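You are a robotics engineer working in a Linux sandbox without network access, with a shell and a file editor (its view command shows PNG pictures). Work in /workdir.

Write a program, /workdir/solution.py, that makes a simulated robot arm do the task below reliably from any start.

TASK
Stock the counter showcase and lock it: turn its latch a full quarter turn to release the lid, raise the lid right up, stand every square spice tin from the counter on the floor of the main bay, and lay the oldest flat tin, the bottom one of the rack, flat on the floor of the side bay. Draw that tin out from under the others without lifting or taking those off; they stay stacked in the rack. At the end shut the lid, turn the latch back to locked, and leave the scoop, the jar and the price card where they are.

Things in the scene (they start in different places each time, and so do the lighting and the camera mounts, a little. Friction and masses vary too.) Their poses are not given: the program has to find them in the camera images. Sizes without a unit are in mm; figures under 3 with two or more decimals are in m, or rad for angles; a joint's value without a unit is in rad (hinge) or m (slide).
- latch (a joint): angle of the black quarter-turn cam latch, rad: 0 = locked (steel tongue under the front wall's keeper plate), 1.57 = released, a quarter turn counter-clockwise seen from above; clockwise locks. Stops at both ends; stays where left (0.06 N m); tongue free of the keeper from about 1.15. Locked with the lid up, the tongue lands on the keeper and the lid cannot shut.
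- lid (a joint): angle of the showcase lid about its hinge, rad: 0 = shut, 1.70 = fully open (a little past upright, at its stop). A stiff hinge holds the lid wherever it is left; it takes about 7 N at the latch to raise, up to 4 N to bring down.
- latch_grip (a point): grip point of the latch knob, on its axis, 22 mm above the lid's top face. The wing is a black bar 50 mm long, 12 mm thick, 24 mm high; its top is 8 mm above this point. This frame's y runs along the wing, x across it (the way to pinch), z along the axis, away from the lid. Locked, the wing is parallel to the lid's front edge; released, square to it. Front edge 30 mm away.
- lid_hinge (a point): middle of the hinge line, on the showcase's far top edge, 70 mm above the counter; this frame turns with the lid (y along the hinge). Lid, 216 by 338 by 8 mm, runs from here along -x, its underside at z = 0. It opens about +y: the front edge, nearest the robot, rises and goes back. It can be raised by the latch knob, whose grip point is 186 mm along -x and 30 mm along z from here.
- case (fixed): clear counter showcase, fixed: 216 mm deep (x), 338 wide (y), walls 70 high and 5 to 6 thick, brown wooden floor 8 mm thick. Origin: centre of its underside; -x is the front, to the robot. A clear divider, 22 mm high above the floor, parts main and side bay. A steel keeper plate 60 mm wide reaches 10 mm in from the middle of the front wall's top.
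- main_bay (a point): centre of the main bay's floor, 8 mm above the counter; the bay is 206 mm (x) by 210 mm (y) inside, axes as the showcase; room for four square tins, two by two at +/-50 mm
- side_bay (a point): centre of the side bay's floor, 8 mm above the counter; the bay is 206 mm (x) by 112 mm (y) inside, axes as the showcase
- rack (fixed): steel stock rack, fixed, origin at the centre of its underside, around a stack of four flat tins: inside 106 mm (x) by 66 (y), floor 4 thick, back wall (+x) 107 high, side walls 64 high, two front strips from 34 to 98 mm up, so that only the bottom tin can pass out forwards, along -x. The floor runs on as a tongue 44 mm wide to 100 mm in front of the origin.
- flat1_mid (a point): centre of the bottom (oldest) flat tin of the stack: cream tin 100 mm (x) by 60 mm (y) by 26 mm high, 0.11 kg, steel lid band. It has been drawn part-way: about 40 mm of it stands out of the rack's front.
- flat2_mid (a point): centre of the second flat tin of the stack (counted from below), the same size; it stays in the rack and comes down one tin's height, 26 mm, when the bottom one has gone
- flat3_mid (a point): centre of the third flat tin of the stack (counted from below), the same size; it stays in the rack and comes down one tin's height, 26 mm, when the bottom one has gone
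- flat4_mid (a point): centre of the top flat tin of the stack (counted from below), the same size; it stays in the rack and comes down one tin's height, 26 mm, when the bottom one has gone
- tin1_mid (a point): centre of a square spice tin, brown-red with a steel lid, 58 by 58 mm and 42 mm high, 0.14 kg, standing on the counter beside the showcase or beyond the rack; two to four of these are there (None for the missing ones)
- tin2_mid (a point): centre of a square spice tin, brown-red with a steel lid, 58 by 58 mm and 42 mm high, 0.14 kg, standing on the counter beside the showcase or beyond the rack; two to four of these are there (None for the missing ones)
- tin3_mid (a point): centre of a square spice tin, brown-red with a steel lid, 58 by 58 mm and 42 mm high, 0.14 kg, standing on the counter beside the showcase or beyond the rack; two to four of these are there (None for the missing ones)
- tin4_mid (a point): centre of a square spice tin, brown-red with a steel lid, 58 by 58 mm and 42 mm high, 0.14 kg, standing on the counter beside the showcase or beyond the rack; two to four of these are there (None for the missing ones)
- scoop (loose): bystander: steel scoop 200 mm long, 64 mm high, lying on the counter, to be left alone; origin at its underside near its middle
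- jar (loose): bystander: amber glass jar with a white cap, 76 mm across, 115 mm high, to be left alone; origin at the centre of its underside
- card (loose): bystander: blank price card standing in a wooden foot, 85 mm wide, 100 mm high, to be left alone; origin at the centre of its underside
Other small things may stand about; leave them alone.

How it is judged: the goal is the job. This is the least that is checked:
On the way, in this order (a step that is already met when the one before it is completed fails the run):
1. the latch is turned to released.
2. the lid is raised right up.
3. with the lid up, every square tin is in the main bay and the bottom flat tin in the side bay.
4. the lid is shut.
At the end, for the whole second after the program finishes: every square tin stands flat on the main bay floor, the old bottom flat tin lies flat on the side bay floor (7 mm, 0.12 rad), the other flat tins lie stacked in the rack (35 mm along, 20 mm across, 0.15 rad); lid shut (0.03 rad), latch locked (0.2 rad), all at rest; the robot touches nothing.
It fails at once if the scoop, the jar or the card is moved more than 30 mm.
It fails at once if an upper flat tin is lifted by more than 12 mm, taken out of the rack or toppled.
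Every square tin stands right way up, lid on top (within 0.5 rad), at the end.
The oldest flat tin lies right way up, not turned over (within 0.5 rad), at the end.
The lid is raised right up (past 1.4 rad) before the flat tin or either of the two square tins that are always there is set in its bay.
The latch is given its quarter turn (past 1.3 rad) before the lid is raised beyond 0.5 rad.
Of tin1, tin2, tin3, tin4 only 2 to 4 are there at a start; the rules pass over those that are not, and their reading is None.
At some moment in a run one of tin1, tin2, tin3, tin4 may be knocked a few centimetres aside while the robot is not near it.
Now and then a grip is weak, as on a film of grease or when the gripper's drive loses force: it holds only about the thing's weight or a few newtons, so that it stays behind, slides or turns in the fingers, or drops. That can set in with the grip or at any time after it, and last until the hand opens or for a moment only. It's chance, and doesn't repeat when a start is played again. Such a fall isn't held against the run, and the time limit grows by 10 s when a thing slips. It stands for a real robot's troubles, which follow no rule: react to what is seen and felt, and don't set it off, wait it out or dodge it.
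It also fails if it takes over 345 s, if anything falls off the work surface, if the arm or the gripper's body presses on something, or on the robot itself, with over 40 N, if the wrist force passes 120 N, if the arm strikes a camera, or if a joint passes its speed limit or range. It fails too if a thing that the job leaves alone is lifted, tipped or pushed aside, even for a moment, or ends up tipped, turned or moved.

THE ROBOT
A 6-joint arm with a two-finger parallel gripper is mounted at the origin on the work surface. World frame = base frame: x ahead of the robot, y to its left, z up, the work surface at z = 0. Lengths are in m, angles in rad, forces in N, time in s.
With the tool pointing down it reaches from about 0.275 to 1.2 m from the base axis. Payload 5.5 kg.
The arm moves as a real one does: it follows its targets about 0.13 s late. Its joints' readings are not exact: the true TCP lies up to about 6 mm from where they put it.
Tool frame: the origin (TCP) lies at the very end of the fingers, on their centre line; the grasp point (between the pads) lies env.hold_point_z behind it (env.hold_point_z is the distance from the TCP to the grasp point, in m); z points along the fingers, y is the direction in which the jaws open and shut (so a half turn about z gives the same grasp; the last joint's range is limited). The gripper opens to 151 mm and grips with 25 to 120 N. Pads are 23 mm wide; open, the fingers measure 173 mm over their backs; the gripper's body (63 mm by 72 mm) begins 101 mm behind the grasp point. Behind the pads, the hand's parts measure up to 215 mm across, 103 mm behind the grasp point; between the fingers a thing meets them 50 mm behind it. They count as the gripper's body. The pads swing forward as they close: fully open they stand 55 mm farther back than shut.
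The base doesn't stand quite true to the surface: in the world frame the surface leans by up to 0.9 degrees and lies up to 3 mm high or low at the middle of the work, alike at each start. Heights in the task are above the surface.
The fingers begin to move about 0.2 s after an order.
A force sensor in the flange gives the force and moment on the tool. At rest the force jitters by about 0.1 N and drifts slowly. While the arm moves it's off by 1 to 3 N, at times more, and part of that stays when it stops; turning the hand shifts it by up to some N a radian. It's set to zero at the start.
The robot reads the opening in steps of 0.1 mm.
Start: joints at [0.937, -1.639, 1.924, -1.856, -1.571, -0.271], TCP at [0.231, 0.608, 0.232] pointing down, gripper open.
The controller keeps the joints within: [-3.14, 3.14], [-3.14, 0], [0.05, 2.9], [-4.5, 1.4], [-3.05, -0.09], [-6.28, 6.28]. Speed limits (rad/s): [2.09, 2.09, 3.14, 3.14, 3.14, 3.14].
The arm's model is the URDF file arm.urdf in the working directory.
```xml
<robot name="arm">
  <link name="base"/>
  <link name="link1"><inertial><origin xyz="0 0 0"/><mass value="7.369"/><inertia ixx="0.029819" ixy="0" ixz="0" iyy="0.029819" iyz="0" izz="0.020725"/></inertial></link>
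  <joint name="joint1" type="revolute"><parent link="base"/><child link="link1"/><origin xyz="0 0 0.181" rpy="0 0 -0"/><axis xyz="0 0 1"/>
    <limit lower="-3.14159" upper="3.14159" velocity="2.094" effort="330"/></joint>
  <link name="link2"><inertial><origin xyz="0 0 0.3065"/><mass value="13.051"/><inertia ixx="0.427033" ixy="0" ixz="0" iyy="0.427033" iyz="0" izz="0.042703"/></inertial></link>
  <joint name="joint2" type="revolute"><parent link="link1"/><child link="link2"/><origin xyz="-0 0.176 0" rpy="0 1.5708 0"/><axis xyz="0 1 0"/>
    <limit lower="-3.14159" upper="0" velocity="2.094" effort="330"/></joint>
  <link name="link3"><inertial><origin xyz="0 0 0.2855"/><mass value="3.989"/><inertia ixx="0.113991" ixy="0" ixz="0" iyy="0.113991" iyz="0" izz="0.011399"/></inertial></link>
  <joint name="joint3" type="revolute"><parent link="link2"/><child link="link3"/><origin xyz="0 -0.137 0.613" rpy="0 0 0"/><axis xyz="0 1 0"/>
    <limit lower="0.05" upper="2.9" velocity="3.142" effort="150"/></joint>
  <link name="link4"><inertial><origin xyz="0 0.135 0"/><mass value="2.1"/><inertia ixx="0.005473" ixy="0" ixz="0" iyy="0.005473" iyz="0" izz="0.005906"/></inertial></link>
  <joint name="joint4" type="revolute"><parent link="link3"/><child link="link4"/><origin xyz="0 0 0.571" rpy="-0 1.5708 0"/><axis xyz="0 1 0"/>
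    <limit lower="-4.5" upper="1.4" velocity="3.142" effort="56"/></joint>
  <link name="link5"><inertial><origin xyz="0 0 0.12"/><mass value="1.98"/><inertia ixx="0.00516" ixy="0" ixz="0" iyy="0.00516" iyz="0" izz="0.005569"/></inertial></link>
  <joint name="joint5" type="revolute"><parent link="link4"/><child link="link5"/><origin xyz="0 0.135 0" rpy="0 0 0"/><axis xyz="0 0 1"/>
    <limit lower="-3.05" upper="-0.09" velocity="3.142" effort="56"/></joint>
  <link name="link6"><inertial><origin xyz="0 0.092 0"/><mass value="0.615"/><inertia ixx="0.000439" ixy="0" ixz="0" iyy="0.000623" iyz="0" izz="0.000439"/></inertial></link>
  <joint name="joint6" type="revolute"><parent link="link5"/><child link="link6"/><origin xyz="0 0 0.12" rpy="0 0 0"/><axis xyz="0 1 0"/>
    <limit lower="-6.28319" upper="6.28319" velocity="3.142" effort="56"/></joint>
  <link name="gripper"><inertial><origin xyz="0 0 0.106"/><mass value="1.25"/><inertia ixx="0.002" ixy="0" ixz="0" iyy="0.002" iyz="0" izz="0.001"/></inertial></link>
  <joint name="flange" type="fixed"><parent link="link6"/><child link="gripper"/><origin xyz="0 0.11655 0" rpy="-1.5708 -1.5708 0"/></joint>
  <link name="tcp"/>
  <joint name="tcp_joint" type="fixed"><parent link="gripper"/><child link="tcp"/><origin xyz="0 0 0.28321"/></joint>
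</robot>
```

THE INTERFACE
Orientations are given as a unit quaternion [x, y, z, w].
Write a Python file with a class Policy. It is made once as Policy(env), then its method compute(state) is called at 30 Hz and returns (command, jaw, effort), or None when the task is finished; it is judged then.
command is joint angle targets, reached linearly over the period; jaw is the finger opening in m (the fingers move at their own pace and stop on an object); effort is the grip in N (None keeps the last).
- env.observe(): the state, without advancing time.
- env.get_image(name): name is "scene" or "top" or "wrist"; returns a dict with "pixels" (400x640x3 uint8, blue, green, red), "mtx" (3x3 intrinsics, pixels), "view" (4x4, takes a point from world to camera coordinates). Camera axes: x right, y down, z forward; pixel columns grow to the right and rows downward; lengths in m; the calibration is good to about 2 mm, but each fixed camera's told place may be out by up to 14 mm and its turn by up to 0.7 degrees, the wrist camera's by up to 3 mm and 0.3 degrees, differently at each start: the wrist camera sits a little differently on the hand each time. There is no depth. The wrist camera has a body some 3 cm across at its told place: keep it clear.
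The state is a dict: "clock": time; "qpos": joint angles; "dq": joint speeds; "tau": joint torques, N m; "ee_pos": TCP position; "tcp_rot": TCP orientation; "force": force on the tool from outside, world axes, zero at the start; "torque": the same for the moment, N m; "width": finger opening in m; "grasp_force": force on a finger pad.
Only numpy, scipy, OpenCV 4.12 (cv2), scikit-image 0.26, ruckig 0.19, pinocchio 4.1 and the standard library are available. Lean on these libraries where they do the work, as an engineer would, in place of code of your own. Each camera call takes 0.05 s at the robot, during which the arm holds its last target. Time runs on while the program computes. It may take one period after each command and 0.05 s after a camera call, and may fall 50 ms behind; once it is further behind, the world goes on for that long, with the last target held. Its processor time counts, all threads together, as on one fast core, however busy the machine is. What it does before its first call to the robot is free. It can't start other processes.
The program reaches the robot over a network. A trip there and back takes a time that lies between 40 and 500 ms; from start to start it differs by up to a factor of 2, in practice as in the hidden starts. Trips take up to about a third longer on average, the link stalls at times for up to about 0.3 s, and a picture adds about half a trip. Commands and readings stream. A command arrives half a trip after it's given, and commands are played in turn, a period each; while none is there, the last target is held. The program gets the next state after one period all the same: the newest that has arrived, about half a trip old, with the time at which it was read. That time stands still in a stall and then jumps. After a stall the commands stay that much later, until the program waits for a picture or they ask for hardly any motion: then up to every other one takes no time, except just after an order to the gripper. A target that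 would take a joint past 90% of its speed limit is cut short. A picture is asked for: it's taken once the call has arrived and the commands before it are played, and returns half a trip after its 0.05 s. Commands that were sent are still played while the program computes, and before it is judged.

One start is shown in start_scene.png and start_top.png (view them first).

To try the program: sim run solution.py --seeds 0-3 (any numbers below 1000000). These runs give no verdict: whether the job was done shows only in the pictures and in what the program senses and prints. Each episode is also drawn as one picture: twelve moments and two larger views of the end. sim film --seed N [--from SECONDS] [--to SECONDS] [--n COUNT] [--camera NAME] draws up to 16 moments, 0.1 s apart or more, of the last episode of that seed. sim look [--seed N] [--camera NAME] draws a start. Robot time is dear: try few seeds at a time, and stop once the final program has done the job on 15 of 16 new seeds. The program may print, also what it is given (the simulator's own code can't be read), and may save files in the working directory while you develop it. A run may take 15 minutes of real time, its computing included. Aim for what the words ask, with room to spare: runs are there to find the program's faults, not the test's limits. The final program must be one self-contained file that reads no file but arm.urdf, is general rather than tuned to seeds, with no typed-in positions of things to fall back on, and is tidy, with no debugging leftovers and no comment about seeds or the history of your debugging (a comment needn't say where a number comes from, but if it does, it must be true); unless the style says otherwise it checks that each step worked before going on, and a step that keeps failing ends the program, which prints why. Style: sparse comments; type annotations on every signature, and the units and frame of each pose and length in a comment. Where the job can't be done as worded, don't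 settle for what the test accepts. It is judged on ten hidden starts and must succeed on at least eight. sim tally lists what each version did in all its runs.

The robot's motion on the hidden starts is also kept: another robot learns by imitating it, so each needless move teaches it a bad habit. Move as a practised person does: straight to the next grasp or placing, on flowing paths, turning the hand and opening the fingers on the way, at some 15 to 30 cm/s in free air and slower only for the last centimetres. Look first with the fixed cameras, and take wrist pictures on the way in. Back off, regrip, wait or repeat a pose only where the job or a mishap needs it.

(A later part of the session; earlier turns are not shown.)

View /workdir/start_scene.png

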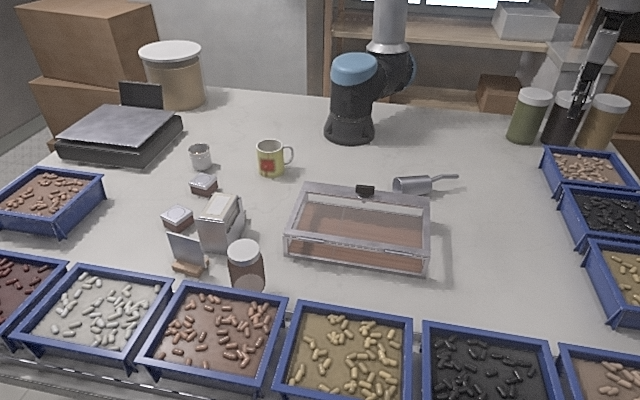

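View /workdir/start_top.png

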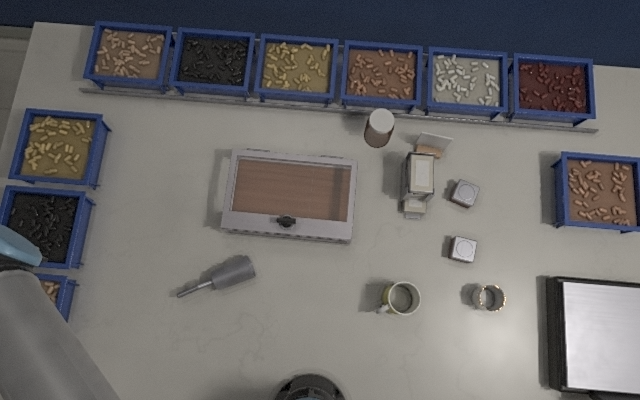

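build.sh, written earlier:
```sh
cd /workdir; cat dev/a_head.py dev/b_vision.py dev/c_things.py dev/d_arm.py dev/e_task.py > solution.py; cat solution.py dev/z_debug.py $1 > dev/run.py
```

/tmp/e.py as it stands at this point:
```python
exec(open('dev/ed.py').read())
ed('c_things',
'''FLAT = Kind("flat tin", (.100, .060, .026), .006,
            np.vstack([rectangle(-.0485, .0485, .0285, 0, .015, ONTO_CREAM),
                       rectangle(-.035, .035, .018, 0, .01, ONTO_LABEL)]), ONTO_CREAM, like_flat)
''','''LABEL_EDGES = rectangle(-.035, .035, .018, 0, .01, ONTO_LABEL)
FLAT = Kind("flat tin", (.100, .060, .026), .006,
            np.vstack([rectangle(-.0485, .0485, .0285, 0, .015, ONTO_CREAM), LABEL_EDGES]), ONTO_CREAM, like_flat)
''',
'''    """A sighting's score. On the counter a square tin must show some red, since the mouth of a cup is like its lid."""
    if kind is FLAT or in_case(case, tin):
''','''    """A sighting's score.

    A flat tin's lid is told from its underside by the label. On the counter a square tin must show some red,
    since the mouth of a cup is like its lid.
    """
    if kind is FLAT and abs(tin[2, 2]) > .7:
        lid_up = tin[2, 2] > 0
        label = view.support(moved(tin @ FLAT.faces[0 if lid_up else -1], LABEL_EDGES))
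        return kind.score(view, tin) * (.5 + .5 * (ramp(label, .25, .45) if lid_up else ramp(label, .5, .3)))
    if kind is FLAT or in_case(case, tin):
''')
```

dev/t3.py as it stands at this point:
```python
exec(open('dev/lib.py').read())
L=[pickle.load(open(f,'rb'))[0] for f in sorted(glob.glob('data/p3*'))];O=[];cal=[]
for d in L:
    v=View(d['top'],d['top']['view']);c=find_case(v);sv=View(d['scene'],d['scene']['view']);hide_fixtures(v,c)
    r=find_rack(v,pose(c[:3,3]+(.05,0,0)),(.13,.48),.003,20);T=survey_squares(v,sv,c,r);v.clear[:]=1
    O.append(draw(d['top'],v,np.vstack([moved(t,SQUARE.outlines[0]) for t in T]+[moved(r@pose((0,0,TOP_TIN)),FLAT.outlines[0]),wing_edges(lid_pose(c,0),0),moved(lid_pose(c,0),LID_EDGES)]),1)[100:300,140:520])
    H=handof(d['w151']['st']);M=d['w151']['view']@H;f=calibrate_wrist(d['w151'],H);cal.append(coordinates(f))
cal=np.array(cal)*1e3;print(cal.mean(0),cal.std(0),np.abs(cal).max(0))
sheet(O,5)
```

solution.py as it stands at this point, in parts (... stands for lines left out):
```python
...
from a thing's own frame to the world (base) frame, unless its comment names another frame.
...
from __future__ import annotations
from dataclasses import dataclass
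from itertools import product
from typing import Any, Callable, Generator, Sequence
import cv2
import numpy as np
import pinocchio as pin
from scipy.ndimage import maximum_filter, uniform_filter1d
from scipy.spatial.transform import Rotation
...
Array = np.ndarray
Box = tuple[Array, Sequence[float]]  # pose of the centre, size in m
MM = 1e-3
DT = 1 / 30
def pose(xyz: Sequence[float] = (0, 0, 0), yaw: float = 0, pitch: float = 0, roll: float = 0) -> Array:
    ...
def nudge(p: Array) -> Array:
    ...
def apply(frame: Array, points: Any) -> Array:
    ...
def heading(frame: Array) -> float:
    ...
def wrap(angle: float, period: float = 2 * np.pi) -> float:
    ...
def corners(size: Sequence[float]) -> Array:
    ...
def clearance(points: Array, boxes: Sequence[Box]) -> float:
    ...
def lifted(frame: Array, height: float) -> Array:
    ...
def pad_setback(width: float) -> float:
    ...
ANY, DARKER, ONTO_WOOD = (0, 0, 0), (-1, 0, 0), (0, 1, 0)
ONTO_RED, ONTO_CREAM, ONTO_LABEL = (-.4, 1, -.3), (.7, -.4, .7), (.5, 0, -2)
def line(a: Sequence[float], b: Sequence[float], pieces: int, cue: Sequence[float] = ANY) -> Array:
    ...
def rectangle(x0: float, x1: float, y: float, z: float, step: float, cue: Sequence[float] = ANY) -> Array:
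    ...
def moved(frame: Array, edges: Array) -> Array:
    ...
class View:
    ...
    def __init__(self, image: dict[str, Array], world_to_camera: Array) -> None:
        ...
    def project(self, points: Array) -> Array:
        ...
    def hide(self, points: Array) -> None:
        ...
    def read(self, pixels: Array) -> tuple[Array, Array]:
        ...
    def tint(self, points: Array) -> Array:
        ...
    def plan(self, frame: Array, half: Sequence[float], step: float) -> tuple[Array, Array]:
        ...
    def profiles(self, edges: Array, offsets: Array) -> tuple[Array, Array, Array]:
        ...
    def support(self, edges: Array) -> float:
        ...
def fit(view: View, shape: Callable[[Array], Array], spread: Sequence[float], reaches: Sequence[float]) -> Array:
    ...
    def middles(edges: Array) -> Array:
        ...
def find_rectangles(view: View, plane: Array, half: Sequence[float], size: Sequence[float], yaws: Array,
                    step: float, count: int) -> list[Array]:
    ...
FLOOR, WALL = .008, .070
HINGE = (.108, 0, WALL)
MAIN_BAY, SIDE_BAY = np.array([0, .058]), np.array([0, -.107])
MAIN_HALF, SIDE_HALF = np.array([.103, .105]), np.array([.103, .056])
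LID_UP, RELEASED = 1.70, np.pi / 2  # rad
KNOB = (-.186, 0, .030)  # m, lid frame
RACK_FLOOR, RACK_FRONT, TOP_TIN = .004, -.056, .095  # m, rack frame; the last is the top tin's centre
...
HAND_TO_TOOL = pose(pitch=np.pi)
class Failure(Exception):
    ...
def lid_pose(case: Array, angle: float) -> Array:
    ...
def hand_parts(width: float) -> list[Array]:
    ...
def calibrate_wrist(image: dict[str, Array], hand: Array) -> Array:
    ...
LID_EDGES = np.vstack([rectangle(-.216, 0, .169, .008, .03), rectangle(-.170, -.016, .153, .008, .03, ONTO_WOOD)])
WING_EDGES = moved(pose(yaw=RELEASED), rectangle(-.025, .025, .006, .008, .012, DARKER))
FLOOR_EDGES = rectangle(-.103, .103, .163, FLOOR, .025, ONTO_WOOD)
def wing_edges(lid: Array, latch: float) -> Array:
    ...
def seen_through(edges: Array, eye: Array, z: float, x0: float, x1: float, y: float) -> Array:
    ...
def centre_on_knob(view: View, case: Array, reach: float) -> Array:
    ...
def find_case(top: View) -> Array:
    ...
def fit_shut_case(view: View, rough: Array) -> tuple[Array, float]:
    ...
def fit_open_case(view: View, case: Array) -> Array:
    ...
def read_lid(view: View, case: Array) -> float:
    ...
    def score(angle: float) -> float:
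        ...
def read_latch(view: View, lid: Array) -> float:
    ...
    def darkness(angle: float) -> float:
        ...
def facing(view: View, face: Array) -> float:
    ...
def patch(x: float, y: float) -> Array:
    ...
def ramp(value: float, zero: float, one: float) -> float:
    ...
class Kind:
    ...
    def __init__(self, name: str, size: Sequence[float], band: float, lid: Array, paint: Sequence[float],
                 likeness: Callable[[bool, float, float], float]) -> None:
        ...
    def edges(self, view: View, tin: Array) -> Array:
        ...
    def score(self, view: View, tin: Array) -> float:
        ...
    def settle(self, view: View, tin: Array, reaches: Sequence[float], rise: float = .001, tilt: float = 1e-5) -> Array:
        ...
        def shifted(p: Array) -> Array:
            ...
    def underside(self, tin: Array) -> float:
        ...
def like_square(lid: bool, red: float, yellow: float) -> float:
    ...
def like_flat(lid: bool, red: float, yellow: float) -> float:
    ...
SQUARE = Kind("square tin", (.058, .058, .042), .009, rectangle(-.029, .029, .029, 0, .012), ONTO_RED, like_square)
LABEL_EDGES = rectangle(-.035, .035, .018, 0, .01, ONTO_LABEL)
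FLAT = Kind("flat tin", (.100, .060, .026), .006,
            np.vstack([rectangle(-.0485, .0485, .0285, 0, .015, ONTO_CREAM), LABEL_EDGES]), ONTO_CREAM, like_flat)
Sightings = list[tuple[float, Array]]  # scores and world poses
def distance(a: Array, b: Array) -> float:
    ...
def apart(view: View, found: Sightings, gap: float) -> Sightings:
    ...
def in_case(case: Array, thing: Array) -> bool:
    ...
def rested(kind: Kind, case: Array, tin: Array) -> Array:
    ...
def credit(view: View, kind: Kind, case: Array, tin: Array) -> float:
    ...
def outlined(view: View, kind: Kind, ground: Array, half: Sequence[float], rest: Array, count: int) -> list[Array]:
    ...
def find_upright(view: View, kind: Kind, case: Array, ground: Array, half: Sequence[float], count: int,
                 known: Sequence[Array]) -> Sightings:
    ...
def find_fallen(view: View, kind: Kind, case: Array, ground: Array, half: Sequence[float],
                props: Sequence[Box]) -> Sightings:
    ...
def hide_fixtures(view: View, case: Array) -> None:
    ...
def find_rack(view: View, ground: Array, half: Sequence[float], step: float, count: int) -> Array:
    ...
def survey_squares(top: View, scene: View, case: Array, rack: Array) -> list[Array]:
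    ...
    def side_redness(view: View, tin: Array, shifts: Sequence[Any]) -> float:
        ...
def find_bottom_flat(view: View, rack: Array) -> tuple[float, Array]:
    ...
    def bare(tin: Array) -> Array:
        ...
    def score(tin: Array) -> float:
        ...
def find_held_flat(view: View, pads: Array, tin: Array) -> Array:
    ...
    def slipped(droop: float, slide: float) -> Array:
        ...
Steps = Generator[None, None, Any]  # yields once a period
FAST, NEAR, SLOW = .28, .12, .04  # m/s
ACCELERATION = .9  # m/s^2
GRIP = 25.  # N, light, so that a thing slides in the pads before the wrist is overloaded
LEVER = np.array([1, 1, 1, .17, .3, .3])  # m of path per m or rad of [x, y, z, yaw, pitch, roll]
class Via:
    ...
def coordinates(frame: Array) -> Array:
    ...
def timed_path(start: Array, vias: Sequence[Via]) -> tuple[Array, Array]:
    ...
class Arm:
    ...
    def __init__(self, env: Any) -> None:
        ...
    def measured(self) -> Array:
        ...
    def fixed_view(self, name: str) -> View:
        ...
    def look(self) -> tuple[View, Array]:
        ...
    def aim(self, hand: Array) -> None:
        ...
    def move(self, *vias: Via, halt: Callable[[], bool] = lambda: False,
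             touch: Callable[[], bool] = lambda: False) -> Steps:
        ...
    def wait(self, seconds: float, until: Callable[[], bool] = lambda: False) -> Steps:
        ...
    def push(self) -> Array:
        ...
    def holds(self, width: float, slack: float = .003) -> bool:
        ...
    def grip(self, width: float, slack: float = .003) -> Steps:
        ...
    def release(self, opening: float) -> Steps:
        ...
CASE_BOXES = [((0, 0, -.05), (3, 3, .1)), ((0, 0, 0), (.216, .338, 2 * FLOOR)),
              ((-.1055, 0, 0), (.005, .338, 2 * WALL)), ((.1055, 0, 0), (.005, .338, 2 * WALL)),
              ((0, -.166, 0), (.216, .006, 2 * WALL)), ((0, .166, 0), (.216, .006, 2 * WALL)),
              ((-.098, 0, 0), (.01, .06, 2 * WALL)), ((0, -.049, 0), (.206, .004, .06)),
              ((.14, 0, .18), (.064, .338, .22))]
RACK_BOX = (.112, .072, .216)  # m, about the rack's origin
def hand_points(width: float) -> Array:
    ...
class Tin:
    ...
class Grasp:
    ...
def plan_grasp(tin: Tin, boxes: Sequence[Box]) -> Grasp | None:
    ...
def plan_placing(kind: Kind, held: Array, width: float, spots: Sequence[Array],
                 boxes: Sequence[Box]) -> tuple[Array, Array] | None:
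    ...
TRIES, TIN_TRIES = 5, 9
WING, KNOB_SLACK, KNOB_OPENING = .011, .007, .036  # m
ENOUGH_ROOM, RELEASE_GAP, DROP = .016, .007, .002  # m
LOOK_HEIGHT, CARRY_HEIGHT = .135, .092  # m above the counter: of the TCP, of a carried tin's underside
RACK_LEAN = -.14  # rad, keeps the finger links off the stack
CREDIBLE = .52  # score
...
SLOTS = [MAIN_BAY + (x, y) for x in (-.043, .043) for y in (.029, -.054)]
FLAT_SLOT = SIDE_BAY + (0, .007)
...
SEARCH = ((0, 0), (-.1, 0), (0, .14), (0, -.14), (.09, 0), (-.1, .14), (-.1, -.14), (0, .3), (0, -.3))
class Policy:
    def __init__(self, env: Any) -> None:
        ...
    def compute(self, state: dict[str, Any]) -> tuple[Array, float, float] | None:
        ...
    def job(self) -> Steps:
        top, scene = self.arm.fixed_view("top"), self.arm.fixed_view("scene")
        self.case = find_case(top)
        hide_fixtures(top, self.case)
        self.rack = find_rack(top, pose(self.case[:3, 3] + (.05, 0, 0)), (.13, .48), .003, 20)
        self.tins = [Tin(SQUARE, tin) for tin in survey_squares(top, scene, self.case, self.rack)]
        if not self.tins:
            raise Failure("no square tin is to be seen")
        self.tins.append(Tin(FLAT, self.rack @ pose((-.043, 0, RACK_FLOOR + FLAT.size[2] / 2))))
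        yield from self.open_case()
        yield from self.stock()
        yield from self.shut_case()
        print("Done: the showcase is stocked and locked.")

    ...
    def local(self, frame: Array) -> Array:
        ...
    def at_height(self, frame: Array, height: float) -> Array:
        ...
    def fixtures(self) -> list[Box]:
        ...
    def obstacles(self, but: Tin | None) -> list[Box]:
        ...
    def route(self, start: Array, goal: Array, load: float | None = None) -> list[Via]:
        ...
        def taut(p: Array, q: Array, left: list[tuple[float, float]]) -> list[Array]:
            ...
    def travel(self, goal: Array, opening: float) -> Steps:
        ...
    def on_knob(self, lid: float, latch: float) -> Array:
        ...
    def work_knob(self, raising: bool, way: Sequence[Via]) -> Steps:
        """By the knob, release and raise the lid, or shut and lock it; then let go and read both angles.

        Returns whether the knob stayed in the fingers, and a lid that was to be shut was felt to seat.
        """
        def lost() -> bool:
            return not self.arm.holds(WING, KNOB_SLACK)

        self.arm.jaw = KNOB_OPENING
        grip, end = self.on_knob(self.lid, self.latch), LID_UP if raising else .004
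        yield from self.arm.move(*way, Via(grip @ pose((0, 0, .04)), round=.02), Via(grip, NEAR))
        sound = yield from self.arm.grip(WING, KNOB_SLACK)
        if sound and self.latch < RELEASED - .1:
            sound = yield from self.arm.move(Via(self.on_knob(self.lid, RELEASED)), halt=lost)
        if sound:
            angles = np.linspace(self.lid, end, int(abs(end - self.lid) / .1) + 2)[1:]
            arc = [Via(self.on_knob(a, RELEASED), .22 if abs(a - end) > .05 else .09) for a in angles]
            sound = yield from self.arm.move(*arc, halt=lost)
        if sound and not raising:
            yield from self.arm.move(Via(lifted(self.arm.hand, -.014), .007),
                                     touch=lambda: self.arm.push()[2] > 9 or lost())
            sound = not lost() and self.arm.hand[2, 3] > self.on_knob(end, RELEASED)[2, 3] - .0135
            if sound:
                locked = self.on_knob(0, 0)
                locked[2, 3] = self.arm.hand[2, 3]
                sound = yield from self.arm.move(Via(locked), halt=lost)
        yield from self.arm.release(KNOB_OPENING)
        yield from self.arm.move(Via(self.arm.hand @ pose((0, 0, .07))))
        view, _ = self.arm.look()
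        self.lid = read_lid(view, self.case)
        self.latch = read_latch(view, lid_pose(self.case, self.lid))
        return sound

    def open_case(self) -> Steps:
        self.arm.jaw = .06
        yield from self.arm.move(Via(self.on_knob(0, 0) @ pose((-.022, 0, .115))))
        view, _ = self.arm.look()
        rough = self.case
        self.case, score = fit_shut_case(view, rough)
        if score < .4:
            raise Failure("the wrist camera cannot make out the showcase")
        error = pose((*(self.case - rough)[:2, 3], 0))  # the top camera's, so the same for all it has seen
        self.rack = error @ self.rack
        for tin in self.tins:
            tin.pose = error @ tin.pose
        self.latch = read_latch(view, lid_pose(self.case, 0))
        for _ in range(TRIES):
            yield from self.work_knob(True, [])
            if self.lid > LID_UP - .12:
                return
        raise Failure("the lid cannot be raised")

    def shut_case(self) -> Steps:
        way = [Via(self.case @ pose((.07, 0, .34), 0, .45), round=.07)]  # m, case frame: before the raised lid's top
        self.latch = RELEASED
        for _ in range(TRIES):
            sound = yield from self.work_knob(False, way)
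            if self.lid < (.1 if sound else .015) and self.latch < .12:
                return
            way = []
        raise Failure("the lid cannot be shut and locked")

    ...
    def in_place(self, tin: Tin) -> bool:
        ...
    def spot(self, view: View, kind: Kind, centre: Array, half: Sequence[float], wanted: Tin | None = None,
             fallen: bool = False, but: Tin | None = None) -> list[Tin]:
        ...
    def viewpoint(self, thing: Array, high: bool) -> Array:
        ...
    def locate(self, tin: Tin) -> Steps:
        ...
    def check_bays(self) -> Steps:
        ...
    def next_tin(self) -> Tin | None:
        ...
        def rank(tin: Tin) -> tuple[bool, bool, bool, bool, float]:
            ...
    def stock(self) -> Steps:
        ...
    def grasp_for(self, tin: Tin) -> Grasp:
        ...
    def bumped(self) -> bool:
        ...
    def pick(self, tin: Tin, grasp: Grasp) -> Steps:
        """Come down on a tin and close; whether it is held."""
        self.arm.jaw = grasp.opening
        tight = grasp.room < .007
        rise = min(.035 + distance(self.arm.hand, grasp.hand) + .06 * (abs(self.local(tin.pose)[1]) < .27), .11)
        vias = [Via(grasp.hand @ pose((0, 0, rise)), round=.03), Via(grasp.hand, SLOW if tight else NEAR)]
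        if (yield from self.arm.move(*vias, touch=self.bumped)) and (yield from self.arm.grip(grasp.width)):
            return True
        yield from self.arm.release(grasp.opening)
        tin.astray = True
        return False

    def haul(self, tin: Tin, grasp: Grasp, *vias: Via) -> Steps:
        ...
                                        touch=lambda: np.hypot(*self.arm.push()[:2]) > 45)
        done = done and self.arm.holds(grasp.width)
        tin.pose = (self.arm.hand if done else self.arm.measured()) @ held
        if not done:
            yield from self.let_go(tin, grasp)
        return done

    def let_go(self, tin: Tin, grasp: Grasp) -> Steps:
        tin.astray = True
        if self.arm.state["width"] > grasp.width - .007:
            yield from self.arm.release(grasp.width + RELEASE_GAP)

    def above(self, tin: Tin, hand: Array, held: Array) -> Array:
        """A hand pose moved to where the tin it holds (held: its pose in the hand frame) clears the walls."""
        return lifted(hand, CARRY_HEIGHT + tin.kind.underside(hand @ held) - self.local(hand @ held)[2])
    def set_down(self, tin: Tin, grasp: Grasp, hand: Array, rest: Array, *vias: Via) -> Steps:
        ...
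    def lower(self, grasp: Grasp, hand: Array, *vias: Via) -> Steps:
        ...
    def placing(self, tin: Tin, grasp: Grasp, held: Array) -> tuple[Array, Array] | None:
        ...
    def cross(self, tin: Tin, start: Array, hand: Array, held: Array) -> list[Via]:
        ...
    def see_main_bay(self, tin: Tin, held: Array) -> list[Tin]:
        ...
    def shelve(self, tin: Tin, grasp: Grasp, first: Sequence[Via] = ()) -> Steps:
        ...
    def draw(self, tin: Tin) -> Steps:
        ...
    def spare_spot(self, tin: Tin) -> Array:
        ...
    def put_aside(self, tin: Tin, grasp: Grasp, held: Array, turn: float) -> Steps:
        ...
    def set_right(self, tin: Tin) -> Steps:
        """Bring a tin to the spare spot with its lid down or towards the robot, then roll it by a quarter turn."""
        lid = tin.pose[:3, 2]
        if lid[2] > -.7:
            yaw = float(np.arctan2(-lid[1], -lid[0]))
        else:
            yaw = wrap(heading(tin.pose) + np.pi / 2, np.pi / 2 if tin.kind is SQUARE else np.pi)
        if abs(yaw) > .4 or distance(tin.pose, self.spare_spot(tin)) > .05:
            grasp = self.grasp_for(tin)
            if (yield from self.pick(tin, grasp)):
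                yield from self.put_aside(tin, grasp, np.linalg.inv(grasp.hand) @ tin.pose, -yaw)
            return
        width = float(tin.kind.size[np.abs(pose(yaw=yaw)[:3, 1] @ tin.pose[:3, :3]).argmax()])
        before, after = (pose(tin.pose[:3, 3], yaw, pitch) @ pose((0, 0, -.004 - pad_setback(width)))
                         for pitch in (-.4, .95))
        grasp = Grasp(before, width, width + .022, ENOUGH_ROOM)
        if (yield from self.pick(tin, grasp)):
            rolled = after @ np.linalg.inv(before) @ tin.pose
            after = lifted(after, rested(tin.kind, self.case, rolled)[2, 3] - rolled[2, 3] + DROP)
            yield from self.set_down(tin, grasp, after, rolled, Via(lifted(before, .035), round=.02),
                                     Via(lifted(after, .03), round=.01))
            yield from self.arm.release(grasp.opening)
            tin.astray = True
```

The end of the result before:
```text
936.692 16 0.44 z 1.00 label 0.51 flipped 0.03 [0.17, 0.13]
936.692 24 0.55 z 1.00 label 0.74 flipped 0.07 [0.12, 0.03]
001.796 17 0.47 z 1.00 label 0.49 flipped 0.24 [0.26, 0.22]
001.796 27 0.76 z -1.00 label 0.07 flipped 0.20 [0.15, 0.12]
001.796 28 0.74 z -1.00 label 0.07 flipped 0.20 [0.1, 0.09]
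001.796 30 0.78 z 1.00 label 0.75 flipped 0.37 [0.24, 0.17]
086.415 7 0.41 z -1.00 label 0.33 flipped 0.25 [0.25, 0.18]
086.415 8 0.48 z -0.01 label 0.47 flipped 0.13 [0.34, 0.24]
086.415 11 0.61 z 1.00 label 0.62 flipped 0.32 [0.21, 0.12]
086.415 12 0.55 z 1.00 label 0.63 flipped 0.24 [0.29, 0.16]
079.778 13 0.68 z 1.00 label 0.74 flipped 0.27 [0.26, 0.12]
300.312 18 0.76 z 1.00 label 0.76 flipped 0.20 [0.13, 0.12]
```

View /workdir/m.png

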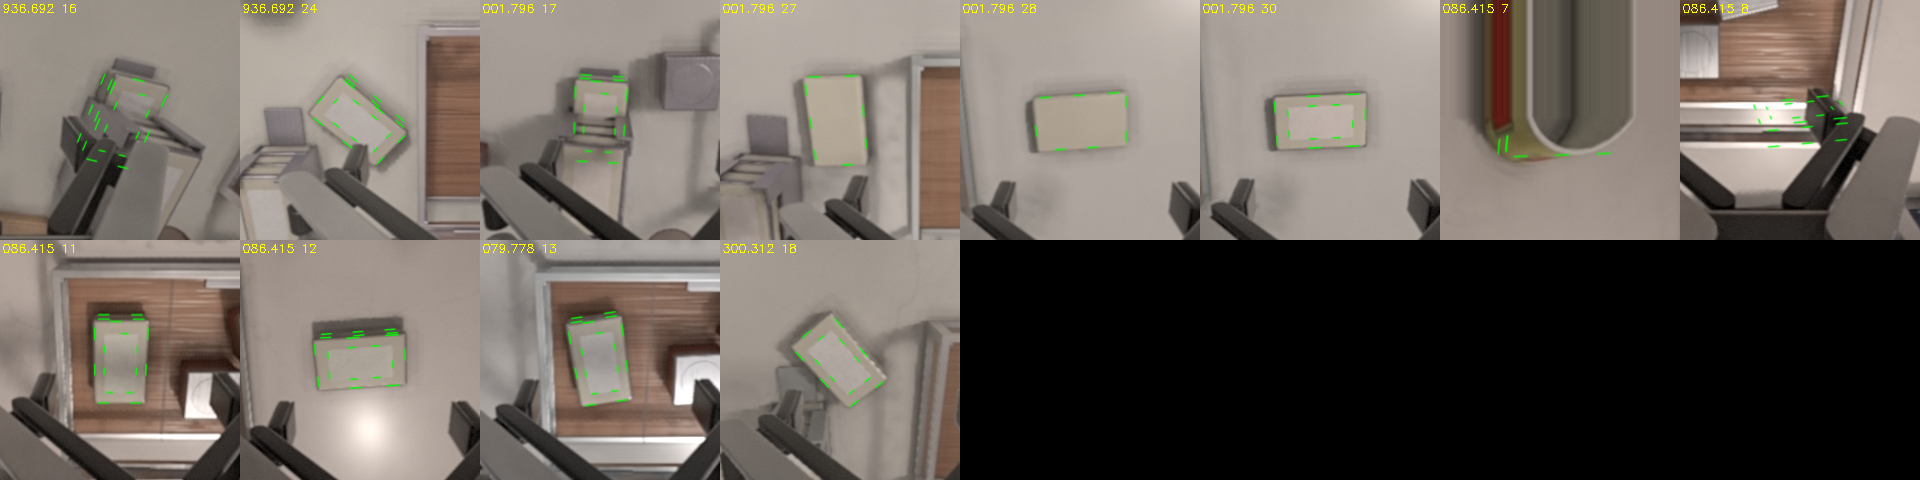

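```bash
cd /workdir; cat > /tmp/e.py <<'E'
exec(open('dev/ed.py').read())
ed('c_things','''(.5 + .5 * (ramp(label, .25, .45) if lid_up else ramp(label, .5, .3)))''','''(.5 + (.7 * ramp(label, .3, .65) if lid_up else .5 * ramp(label, .5, .3)))''')
E
python3 /tmp/e.py; echo "dict(droop=(.00074,.55))" > dev/knob.txt; sh dev/build.sh dev/h_knob.py; sim run dev/run.py --seeds 21 | grep -v drawn; python3 -c "
exec(open('dev/lib.py').read()); r=Run(-1); story(r.f); t=[p['st']['clock'] for p in r.pics if p['where'].startswith('draw')][0]; r.table(t+2.5,t+7,3)"
```

View /workdir/m.png

```text
seed 21: ran (44.1 s, 0.78 s of it while the program computed)
  peaks (forces smoothed over 0.04 s; joint_speed as a share of its limit): {'wrist_N': 43.48, 'joint_speed': 0.52}
  printed:
    Done: the showcase is stocked and locked.
    data/r_1799223278.093.pkl case [ 0.5469  0.1148  0.0026 -0.0775 -0.0092  0.0015] [('s', [-40.0, 4.0, 29.0], 1), ('s', [-43.0, 87.0, 29.0], 1), ('f', [1.0, -98.0, 22.0], 1)] lid 0.002 latch 0.00
    pics 3:open_case 10:work_knob 12:locate 15:bay 20:locate 24:bay 28:draw 31:shelve 35:check_bays 43:work_knob
    events ['30.2 INJECT droop', '30.5 weak/lost g=8.9 w=59.7']
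1 run
 30.27 [ 447.2 -197.2   25.7] [-0.1  -0.15] F [-2.   0.3 -0.7] w 59.1/48 g 27 stock/draw/shelve/haul/move 1.68 0.33
 30.38 [ 447.1 -197.2   45.8] [-0.1  -0.15] F [-3.2 -0.2 -2.2] w 59.1/48 g 27 stock/draw/shelve/haul/move 1.68 0.33
 30.48 [ 447.1 -197.2   69.5] [-0.1  -0.15] F [-2.1 -0.3 -2.7] w 59.1/48 g 27 stock/draw/shelve/haul/move 1.68 0.33
 30.57 [ 447.1 -197.2   87.2] [-0.1  -0.15] F [-1.7 -0.9 -1.3] w 59.8/48 g 6 stock/draw/shelve/haul/move 1.68 0.33
 30.68 [ 447.1 -197.2   96. ] [-0.1  -0.15] F [-2.6 -0.9 -0.7] w 59.8/48 g 5 stock/draw/shelve/haul/move 1.68 0.33
 30.77 [ 447.1 -197.2   97.9] [-0.1  -0.15] F [-1.9  0.3 -0.6] w 59.8/48 g 5 stock/draw/shelve/haul/move 1.68 0.33
 31.10 [ 447.2 -196.7   98. ] [-0.1  -0.15] F [-1.2 -0.3 -0.7] w 58.9/48 g 29 stock/draw/shelve/set_down/lower/move 1.68 0.33
 31.20 [ 447.5 -191.7   98. ] [-0.1  -0.15] F [-1.6 -0.1 -0.8] w 58.9/48 g 29 stock/draw/shelve/set_down/lower/move 1.68 0.33
 31.30 [ 448.3 -178.2   98. ] [-0.1  -0.15] F [-1.5 -0.3 -0.7] w 58.9/48 g 29 stock/draw/shelve/set_down/lower/move 1.68 0.33
 31.40 [ 450.1 -156.1   98. ] [-0.09 -0.15] F [-2.1 -1.9 -1.4] w 58.9/48 g 28 stock/draw/shelve/set_down/lower/move 1.68 0.33
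 31.49 [ 453.7 -129.1   98.1] [-0.09 -0.15] F [-2.7 -0.4 -1.1] w 58.9/48 g 28 stock/draw/shelve/set_down/lower/move 1.68 0.33
 31.60 [ 459.4 -101.7   98.2] [-0.09 -0.15] F [-2.9 -0.6 -1.4] w 58.9/48 g 28 stock/draw/shelve/set_down/lower/move 1.68 0.33
 31.70 [467.2 -74.9  98.3] [-0.09 -0.15] F [-2.4 -0.4 -0.4] w 58.9/48 g 28 stock/draw/shelve/set_down/lower/move 1.68 0.33
 31.80 [476.4 -48.5  98.4] [-0.08 -0.15] F [-0.3 -1.2 -0.7] w 58.9/48 g 28 stock/draw/shelve/set_down/lower/move 1.68 0.33
 31.90 [485.9 -22.8  98.5] [-0.08 -0.15] F [-1.8 -0.5 -0.3] w 58.9/48 g 28 stock/draw/shelve/set_down/lower/move 1.68 0.33
 32.00 [493.7  -1.9  98.2] [-0.08 -0.15] F [-3.2  0.3 -0.7] w 58.9/48 g 28 stock/draw/shelve/set_down/lower/move 1.68 0.33
 32.10 [498.4  11.   94.4] [-0.08 -0.15] F [-2.2  1.1 -0.7] w 58.9/48 g 28 stock/draw/shelve/set_down/lower/move 1.68 0.33
 32.20 [500.6  16.8  83.8] [-0.08 -0.15] F [-1.   1.5 -0.6] w 58.9/48 g 28 stock/draw/shelve/set_down/lower/move 1.68 0.33
 32.30 [501.   18.   66.2] [-0.08 -0.15] F [-2.9  1.8  0.2] w 58.9/48 g 28 stock/draw/shelve/set_down/lower/move 1.68 0.33
 32.40 [501.   18.   46.8] [-0.08 -0.15] F [-1.2  1.7  0.2] w 58.9/48 g 28 stock/draw/shelve/set_down/lower/move 1.68 0.33
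 32.50 [501.  18.  32.] [-0.08 -0.15] F [-2.8 -0.5 -0.7] w 58.9/48 g 28 stock/draw/shelve/set_down/lower/move 1.68 0.33
 32.59 [501.   18.   24.4] [-0.08 -0.15] F [-1.1  0.8 -2.2] w 58.9/48 g 28 stock/draw/shelve/set_down/lower/move 1.68 0.33
 32.70 [501.   18.   20.1] [-0.08 -0.15] F [-1.8  0.5 -1. ] w 58.9/48 g 28 stock/draw/shelve/set_down/lower/move 1.68 0.33
 32.80 [501.  18.  17.] [-0.08 -0.15] F [-1.4  1.1 -0.7] w 58.9/48 g 28 stock/draw/shelve/set_down/lower/move 1.68 0.33
 32.90 [501.   18.   16.1] [-0.08 -0.15] F [-2.2  0.4  3.8] w 58.9/48 g 29 stock/draw/shelve/set_down/lower/move 1.68 0.33
 33.00 [501.   18.   16.1] [-0.08 -0.15] F [-2.6  0.1  3.9] w 58.9/67 g 29 stock/draw/shelve/set_down/release/wait 1.68 0.33
 33.10 [501.   18.   16.1] [-0.08 -0.15] F [-4.  -0.1 13. ] w 58.9/67 g 30 stock/draw/shelve/set_down/release/wait 1.68 0.33
 33.20 [501.   18.   16.1] [-0.08 -0.15] F [-4.7  0.8 14.3] w 58.9/67 g 30 stock/draw/shelve/set_down/release/wait 1.68 0.33
 33.30 [501.   18.   17.6] [-0.08 -0.15] F [-2.1  1.1 -0.1] w 66.9/67 g 0 stock/check_bays/travel/move 1.68 0.33
 33.40 [501.   18.   25.2] [-0.08 -0.15] F [-2.2  0.9  0. ] w 67.0/67 g 0 stock/check_bays/travel/move 1.68 0.33
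 33.50 [501.   18.   41.7] [-0.08 -0.15] F [-1.3  0.4 -0.5] w 67.0/67 g 0 stock/check_bays/travel/move 1.68 0.33
 33.60 [501.   18.   66.1] [-0.08 -0.15] F [-1.9 -0.2 -1.4] w 67.0/67 g 0 stock/check_bays/travel/move 1.68 0.33
 33.70 [501.6  18.7  93.8] [-0.08 -0.15] F [-0.4 -0.7 -2.1] w 67.0/67 g 0 stock/check_bays/travel/move 1.68 0.33
 33.80 [505.3  22.8 120.1] [-0.08 -0.14] F [-2.4  0.6 -1.2] w 67.0/67 g 0 stock/check_bays/travel/move 1.68 0.33
 33.90 [514.   32.4 142.4] [-0.08 -0.13] F [-2.1  0.4  0.2] w 67.0/50 g 0 stock/check_bays/travel/move 1.68 0.33
 34.00 [527.1  47.1 160. ] [-0.08 -0.11] F [-3.2 -0.4 -0.1] w 67.0/50 g 0 stock/check_bays/travel/move 1.68 0.33
 34.10 [542.3  64.  174.4] [-0.08 -0.08] F [-3.4  0.   0.1] w 67.0/50 g 0 stock/check_bays/travel/move 1.68 0.33
 34.20 [557.5  81.  188.3] [-0.08 -0.05] F [-2.   1.1  0.2] w 59.4/50 g 0 stock/check_bays/travel/move 1.68 0.33
 34.30 [570.9  96.  200.4] [-0.08 -0.03] F [-1.8 -1.1 -1.2] w 50.0/50 g 0 stock/check_bays/travel/move 1.68 0.33
 34.40 [579.9 106.  208.6] [-0.08 -0.02] F [-2.4 -0.2 -1.3] w 50.0/50 g 0 stock/check_bays/travel/move 1.68 0.33
 34.49 [584.1 110.6 212.3] [-0.08 -0.01] F [-1.2  0.6  0.4] w 50.0/50 g 0 stock/check_bays/travel/move 1.68 0.33
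 34.60 [584.8 111.5 213. ] [-0.08 -0.01] F [-2.2  0.5  1.5] w 50.0/50 g 0 stock/check_bays/travel/move 1.68 0.33
```

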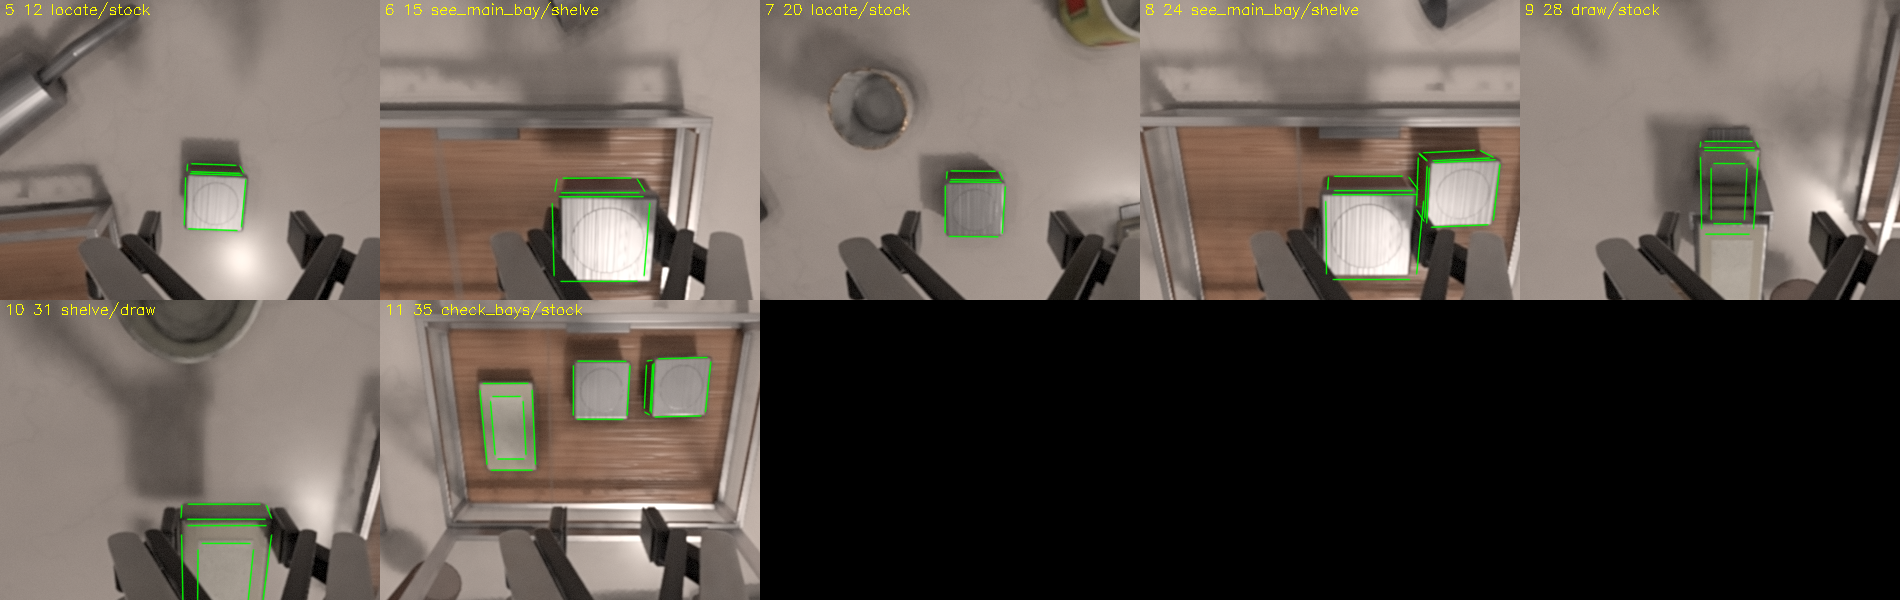

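```bash
cd /workdir; cat > /tmp/e.py <<'E'
exec(open('dev/ed.py').read())
ed('e_task',
'''        self.latch = read_latch(view, lid_pose(self.case, self.lid))
        return sound
''','''        self.latch = read_latch(view, lid_pose(self.case, self.lid)) if self.lid < .3 else RELEASED
        if not sound:
            print("The knob slipped, or the lid did not seat.")
        return sound
''',
'''then let go and read both angles.''','''then let go and look at the result.''',
'''        self.latch = RELEASED
        for _ in range(TRIES):
            sound''','''        for _ in range(TRIES):
            sound''',
'''        yield from self.arm.release(grasp.opening)
        tin.astray = True
        return False
''','''        print(f"Missed a {tin.kind.name}.")
        yield from self.arm.release(grasp.opening)
        tin.astray = True
        return False
''',
'''    def let_go(self, tin: Tin, grasp: Grasp) -> Steps:
''','''    def let_go(self, tin: Tin, grasp: Grasp) -> Steps:
        print(f"A {tin.kind.name} slipped or ran into something.")
''',
'''        print("Done: the showcase is stocked and locked.")''',
'''        print(f"Done: {len(self.tins) - 1} square tins and the flat tin are locked in the showcase.")''')
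E
python3 /tmp/e.py; sh dev/build.sh; awk 'length>120{print FILENAME": "FNR": "length}' solution.py; sim run solution.py --seeds 200-203
```

```text
seed 200: ran (44.78 s, 0.46 s of it while the program computed)
  peaks (forces smoothed over 0.04 s; joint_speed as a share of its limit): {'wrist_N': 54.66, 'joint_speed': 0.52}
  printed:
    Done: 2 square tins and the flat tin are locked in the showcase.
seed 201: ran (62.07 s, 0.78 s of it while the program computed)
  peaks (forces smoothed over 0.04 s; joint_speed as a share of its limit): {'wrist_N': 39.1, 'joint_speed': 0.52}
  printed:
    Done: 4 square tins and the flat tin are locked in the showcase.
seed 202: ran (61.54 s, 0.57 s of it while the program computed)
  peaks (forces smoothed over 0.04 s; joint_speed as a share of its limit): {'wrist_N': 84.21, 'joint_speed': 0.52}
  printed:
    Done: 4 square tins and the flat tin are locked in the showcase.
seed 203: ran (64.94 s, 1.12 s of it while the program computed)
  peaks (forces smoothed over 0.04 s; joint_speed as a share of its limit): {'wrist_N': 32.06, 'joint_speed': 0.52}
  printed:
    A square tin slipped or ran into something.
    Done: 4 square tins and the flat tin are locked in the showcase.
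seed 200 drawn, picture: /workdir/pics/film_70_200.png
seed 201 drawn, picture: /workdir/pics/film_70_201.png
seed 202 drawn, picture: /workdir/pics/film_70_202.png
seed 203 drawn, picture: /workdir/pics/film_70_203.png
4 run
```

View /workdir/pics/film_70_202.png

```bash
cd /workdir; sim tally | tail -3; python3 -c "
exec(open('dev/lib.py').read())
for k in range(-14,0):
    r=Run(k);F=np.array([l[0]['force'] for l in r.log]);n=np.linalg.norm(F,axis=1);out={}
    for l,x in zip(r.log,n):
        key=l[3]
        if x>25 and x>out.get(key,(0,))[0]: out[key]=(round(x),round(l[0]['clock'],1),l[0]['force'].round().tolist())
    print(r.f[-11:-4],out)
"
```

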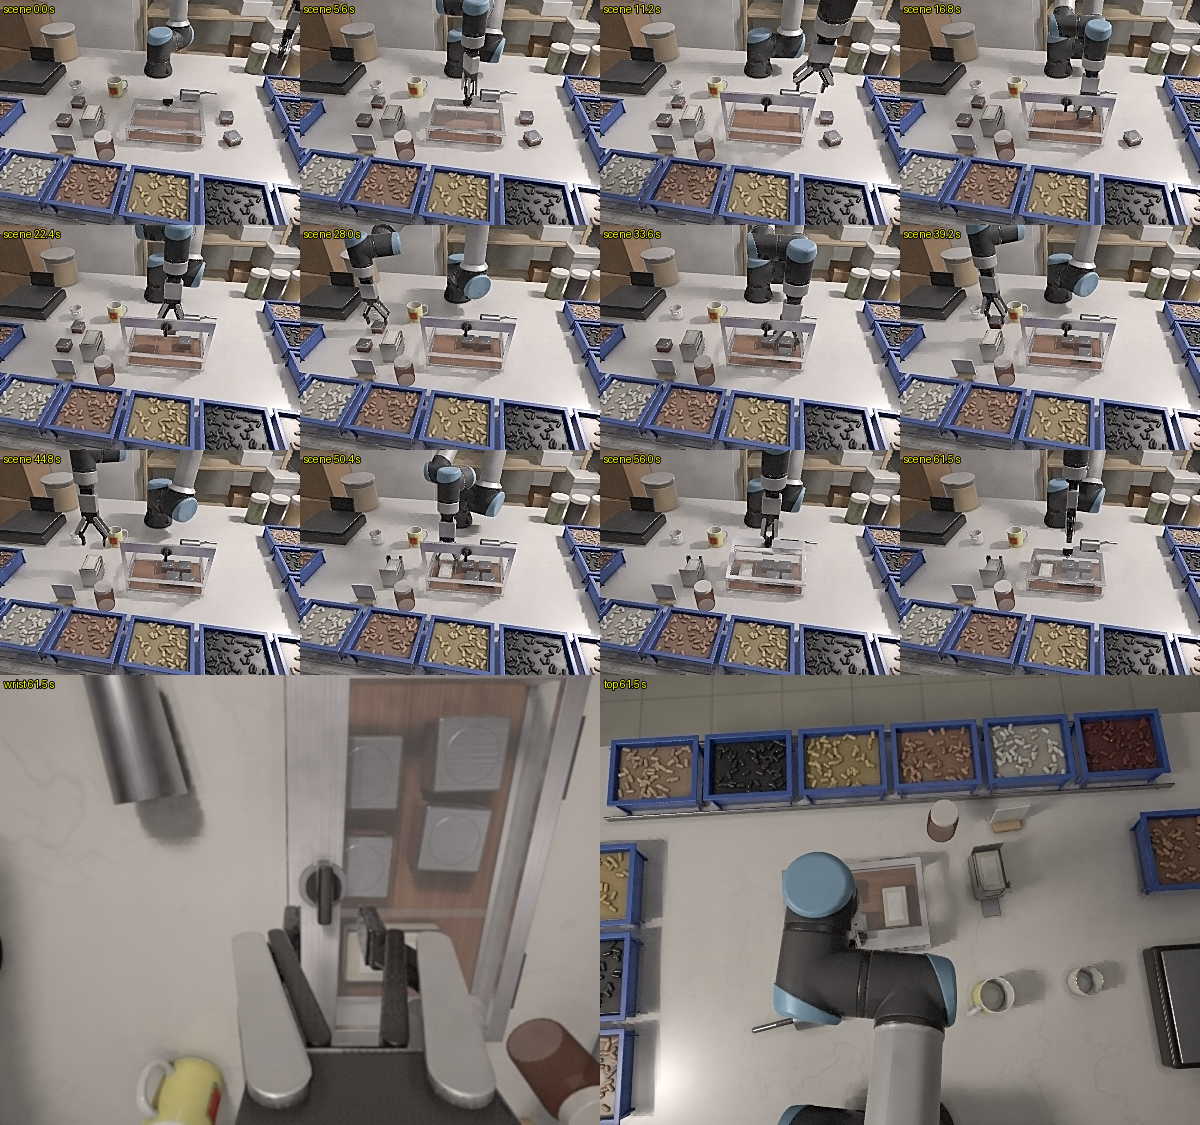

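```text
version 12, dev/run.py: 2 runs, on seeds 21-22; peak wrist force 34 N, highest fall 60 mm, largest shift of a thing to be left alone 0 mm
version 13, dev/run.py: 1 runs, on seeds 21; peak wrist force 44 N, highest fall 3 mm, largest shift of a thing to be left alone 0 mm
version 14, solution.py as it stands: 4 runs, on seeds 200-203; peak wrist force 84 N, highest fall 28 mm, largest shift of a thing to be left alone 0 mm
215.509 {'shut_case/work_knob/move': (50, 40.9, [-33.0, -6.0, 37.0]), 'shut_case/work_knob/release/wait': (32, 42.5, [-23.0, -9.0, 21.0])}
230.434 {'open_case/work_knob/move': (31, 6.2, [-23.0, 2.0, 21.0]), 'stock/shelve/haul/move': (29, 22.0, [-10.0, 7.0, 27.0]), 'shut_case/work_knob/move': (37, 51.4, [-23.0, -1.0, 29.0])}
269.674 {'open_case/work_knob/move': (36, 4.8, [-24.0, -0.0, 27.0]), 'shut_case/work_knob/move': (31, 64.9, [-7.0, -6.0, 29.0]), 'shut_case/work_knob/release/wait': (31, 66.4, [-13.0, -24.0, 15.0])}
300.312 {'stock/shelve/haul/move': (59, 33.2, [-11.0, -58.0, -3.0]), 'stock/draw/shelve/set_down/lower/move': (49, 70.5, [-48.0, -6.0, 2.0]), 'shut_case/work_knob/move': (38, 86.7, [-24.0, 4.0, 29.0])}
319.269 {'shut_case/work_knob/move': (38, 50.5, [-19.0, -6.0, 32.0])}
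329.428 {'open_case/work_knob/move': (50, 6.1, [-33.0, -11.0, 36.0]), 'stock/shelve/set_down/release/wait': (39, 25.6, [-5.0, -3.0, 39.0]), 'shut_case/work_knob/move': (35, 45.4, [3.0, -33.0, 11.0]), 'shut_case/work_knob/release/wait': (30, 49.6, [-10.0, -27.0, 9.0])}
358.659 {'stock/shelve/haul/move': (28, 13.7, [0.0, -11.0, 25.0]), 'shut_case/work_knob/move': (35, 57.4, [-15.0, -0.0, 31.0])}
394.273 {'open_case/work_knob/move': (57, 5.9, [-37.0, -13.0, 41.0]), 'stock/shelve/haul/move': (37, 39.2, [4.0, -37.0, -0.0]), 'stock/shelve/set_down/release/wait': (37, 42.4, [-3.0, -4.0, 36.0]), 'shut_case/work_knob/grip/wait': (29, 54.4, [12.0, -25.0, 6.0]), 'shut_case/work_knob/move': (35, 57.4, [-8.0, -19.0, 29.0])}
759.539 {'open_case/work_knob/move': (34, 5.5, [-23.0, -2.0, 25.0]), 'open_case/work_knob/grip/wait': (33, 8.8, [-22.0, -15.0, 19.0]), 'stock/shelve/set_down/release/wait': (37, 36.7, [-5.0, -3.0, 37.0]), 'shut_case/work_knob/grip/wait': (31, 52.1, [-8.0, -26.0, 15.0]), 'shut_case/work_knob/move': (33, 58.4, [-21.0, -14.0, 22.0])}
780.370 {'shut_case/work_knob/move': (44, 59.8, [-32.0, -11.0, 28.0]), 'shut_case/work_knob/grip/wait': (34, 58.5, [-26.0, -5.0, 22.0]), 'shut_case/work_knob/release/wait': (34, 61.6, [-23.0, -7.0, 24.0])}
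987.413 {'stock/locate/travel/move': (31, 11.0, [2.0, -19.0, 25.0]), 'stock/shelve/set_down/release/wait': (41, 29.6, [-10.0, -9.0, 38.0]), 'shut_case/work_knob/move': (41, 59.2, [-21.0, -13.0, 33.0])}
079.778 {'open_case/work_knob/move': (31, 6.3, [-18.0, -4.0, 25.0]), 'shut_case/work_knob/move': (32, 50.7, [-13.0, -5.0, 29.0])}
086.415 {'open_case/work_knob/move': (31, 6.1, [-22.0, -4.0, 22.0]), 'shut_case/work_knob/move': (37, 56.0, [-21.0, -4.0, 31.0])}
278.093 {'open_case/work_knob/move': (31, 6.1, [-22.0, -4.0, 22.0]), 'stock/shelve/set_down/release/wait': (45, 25.5, [-8.0, -0.0, 44.0]), 'shut_case/work_knob/move': (39, 40.1, [-20.0, -16.0, 30.0])}
```

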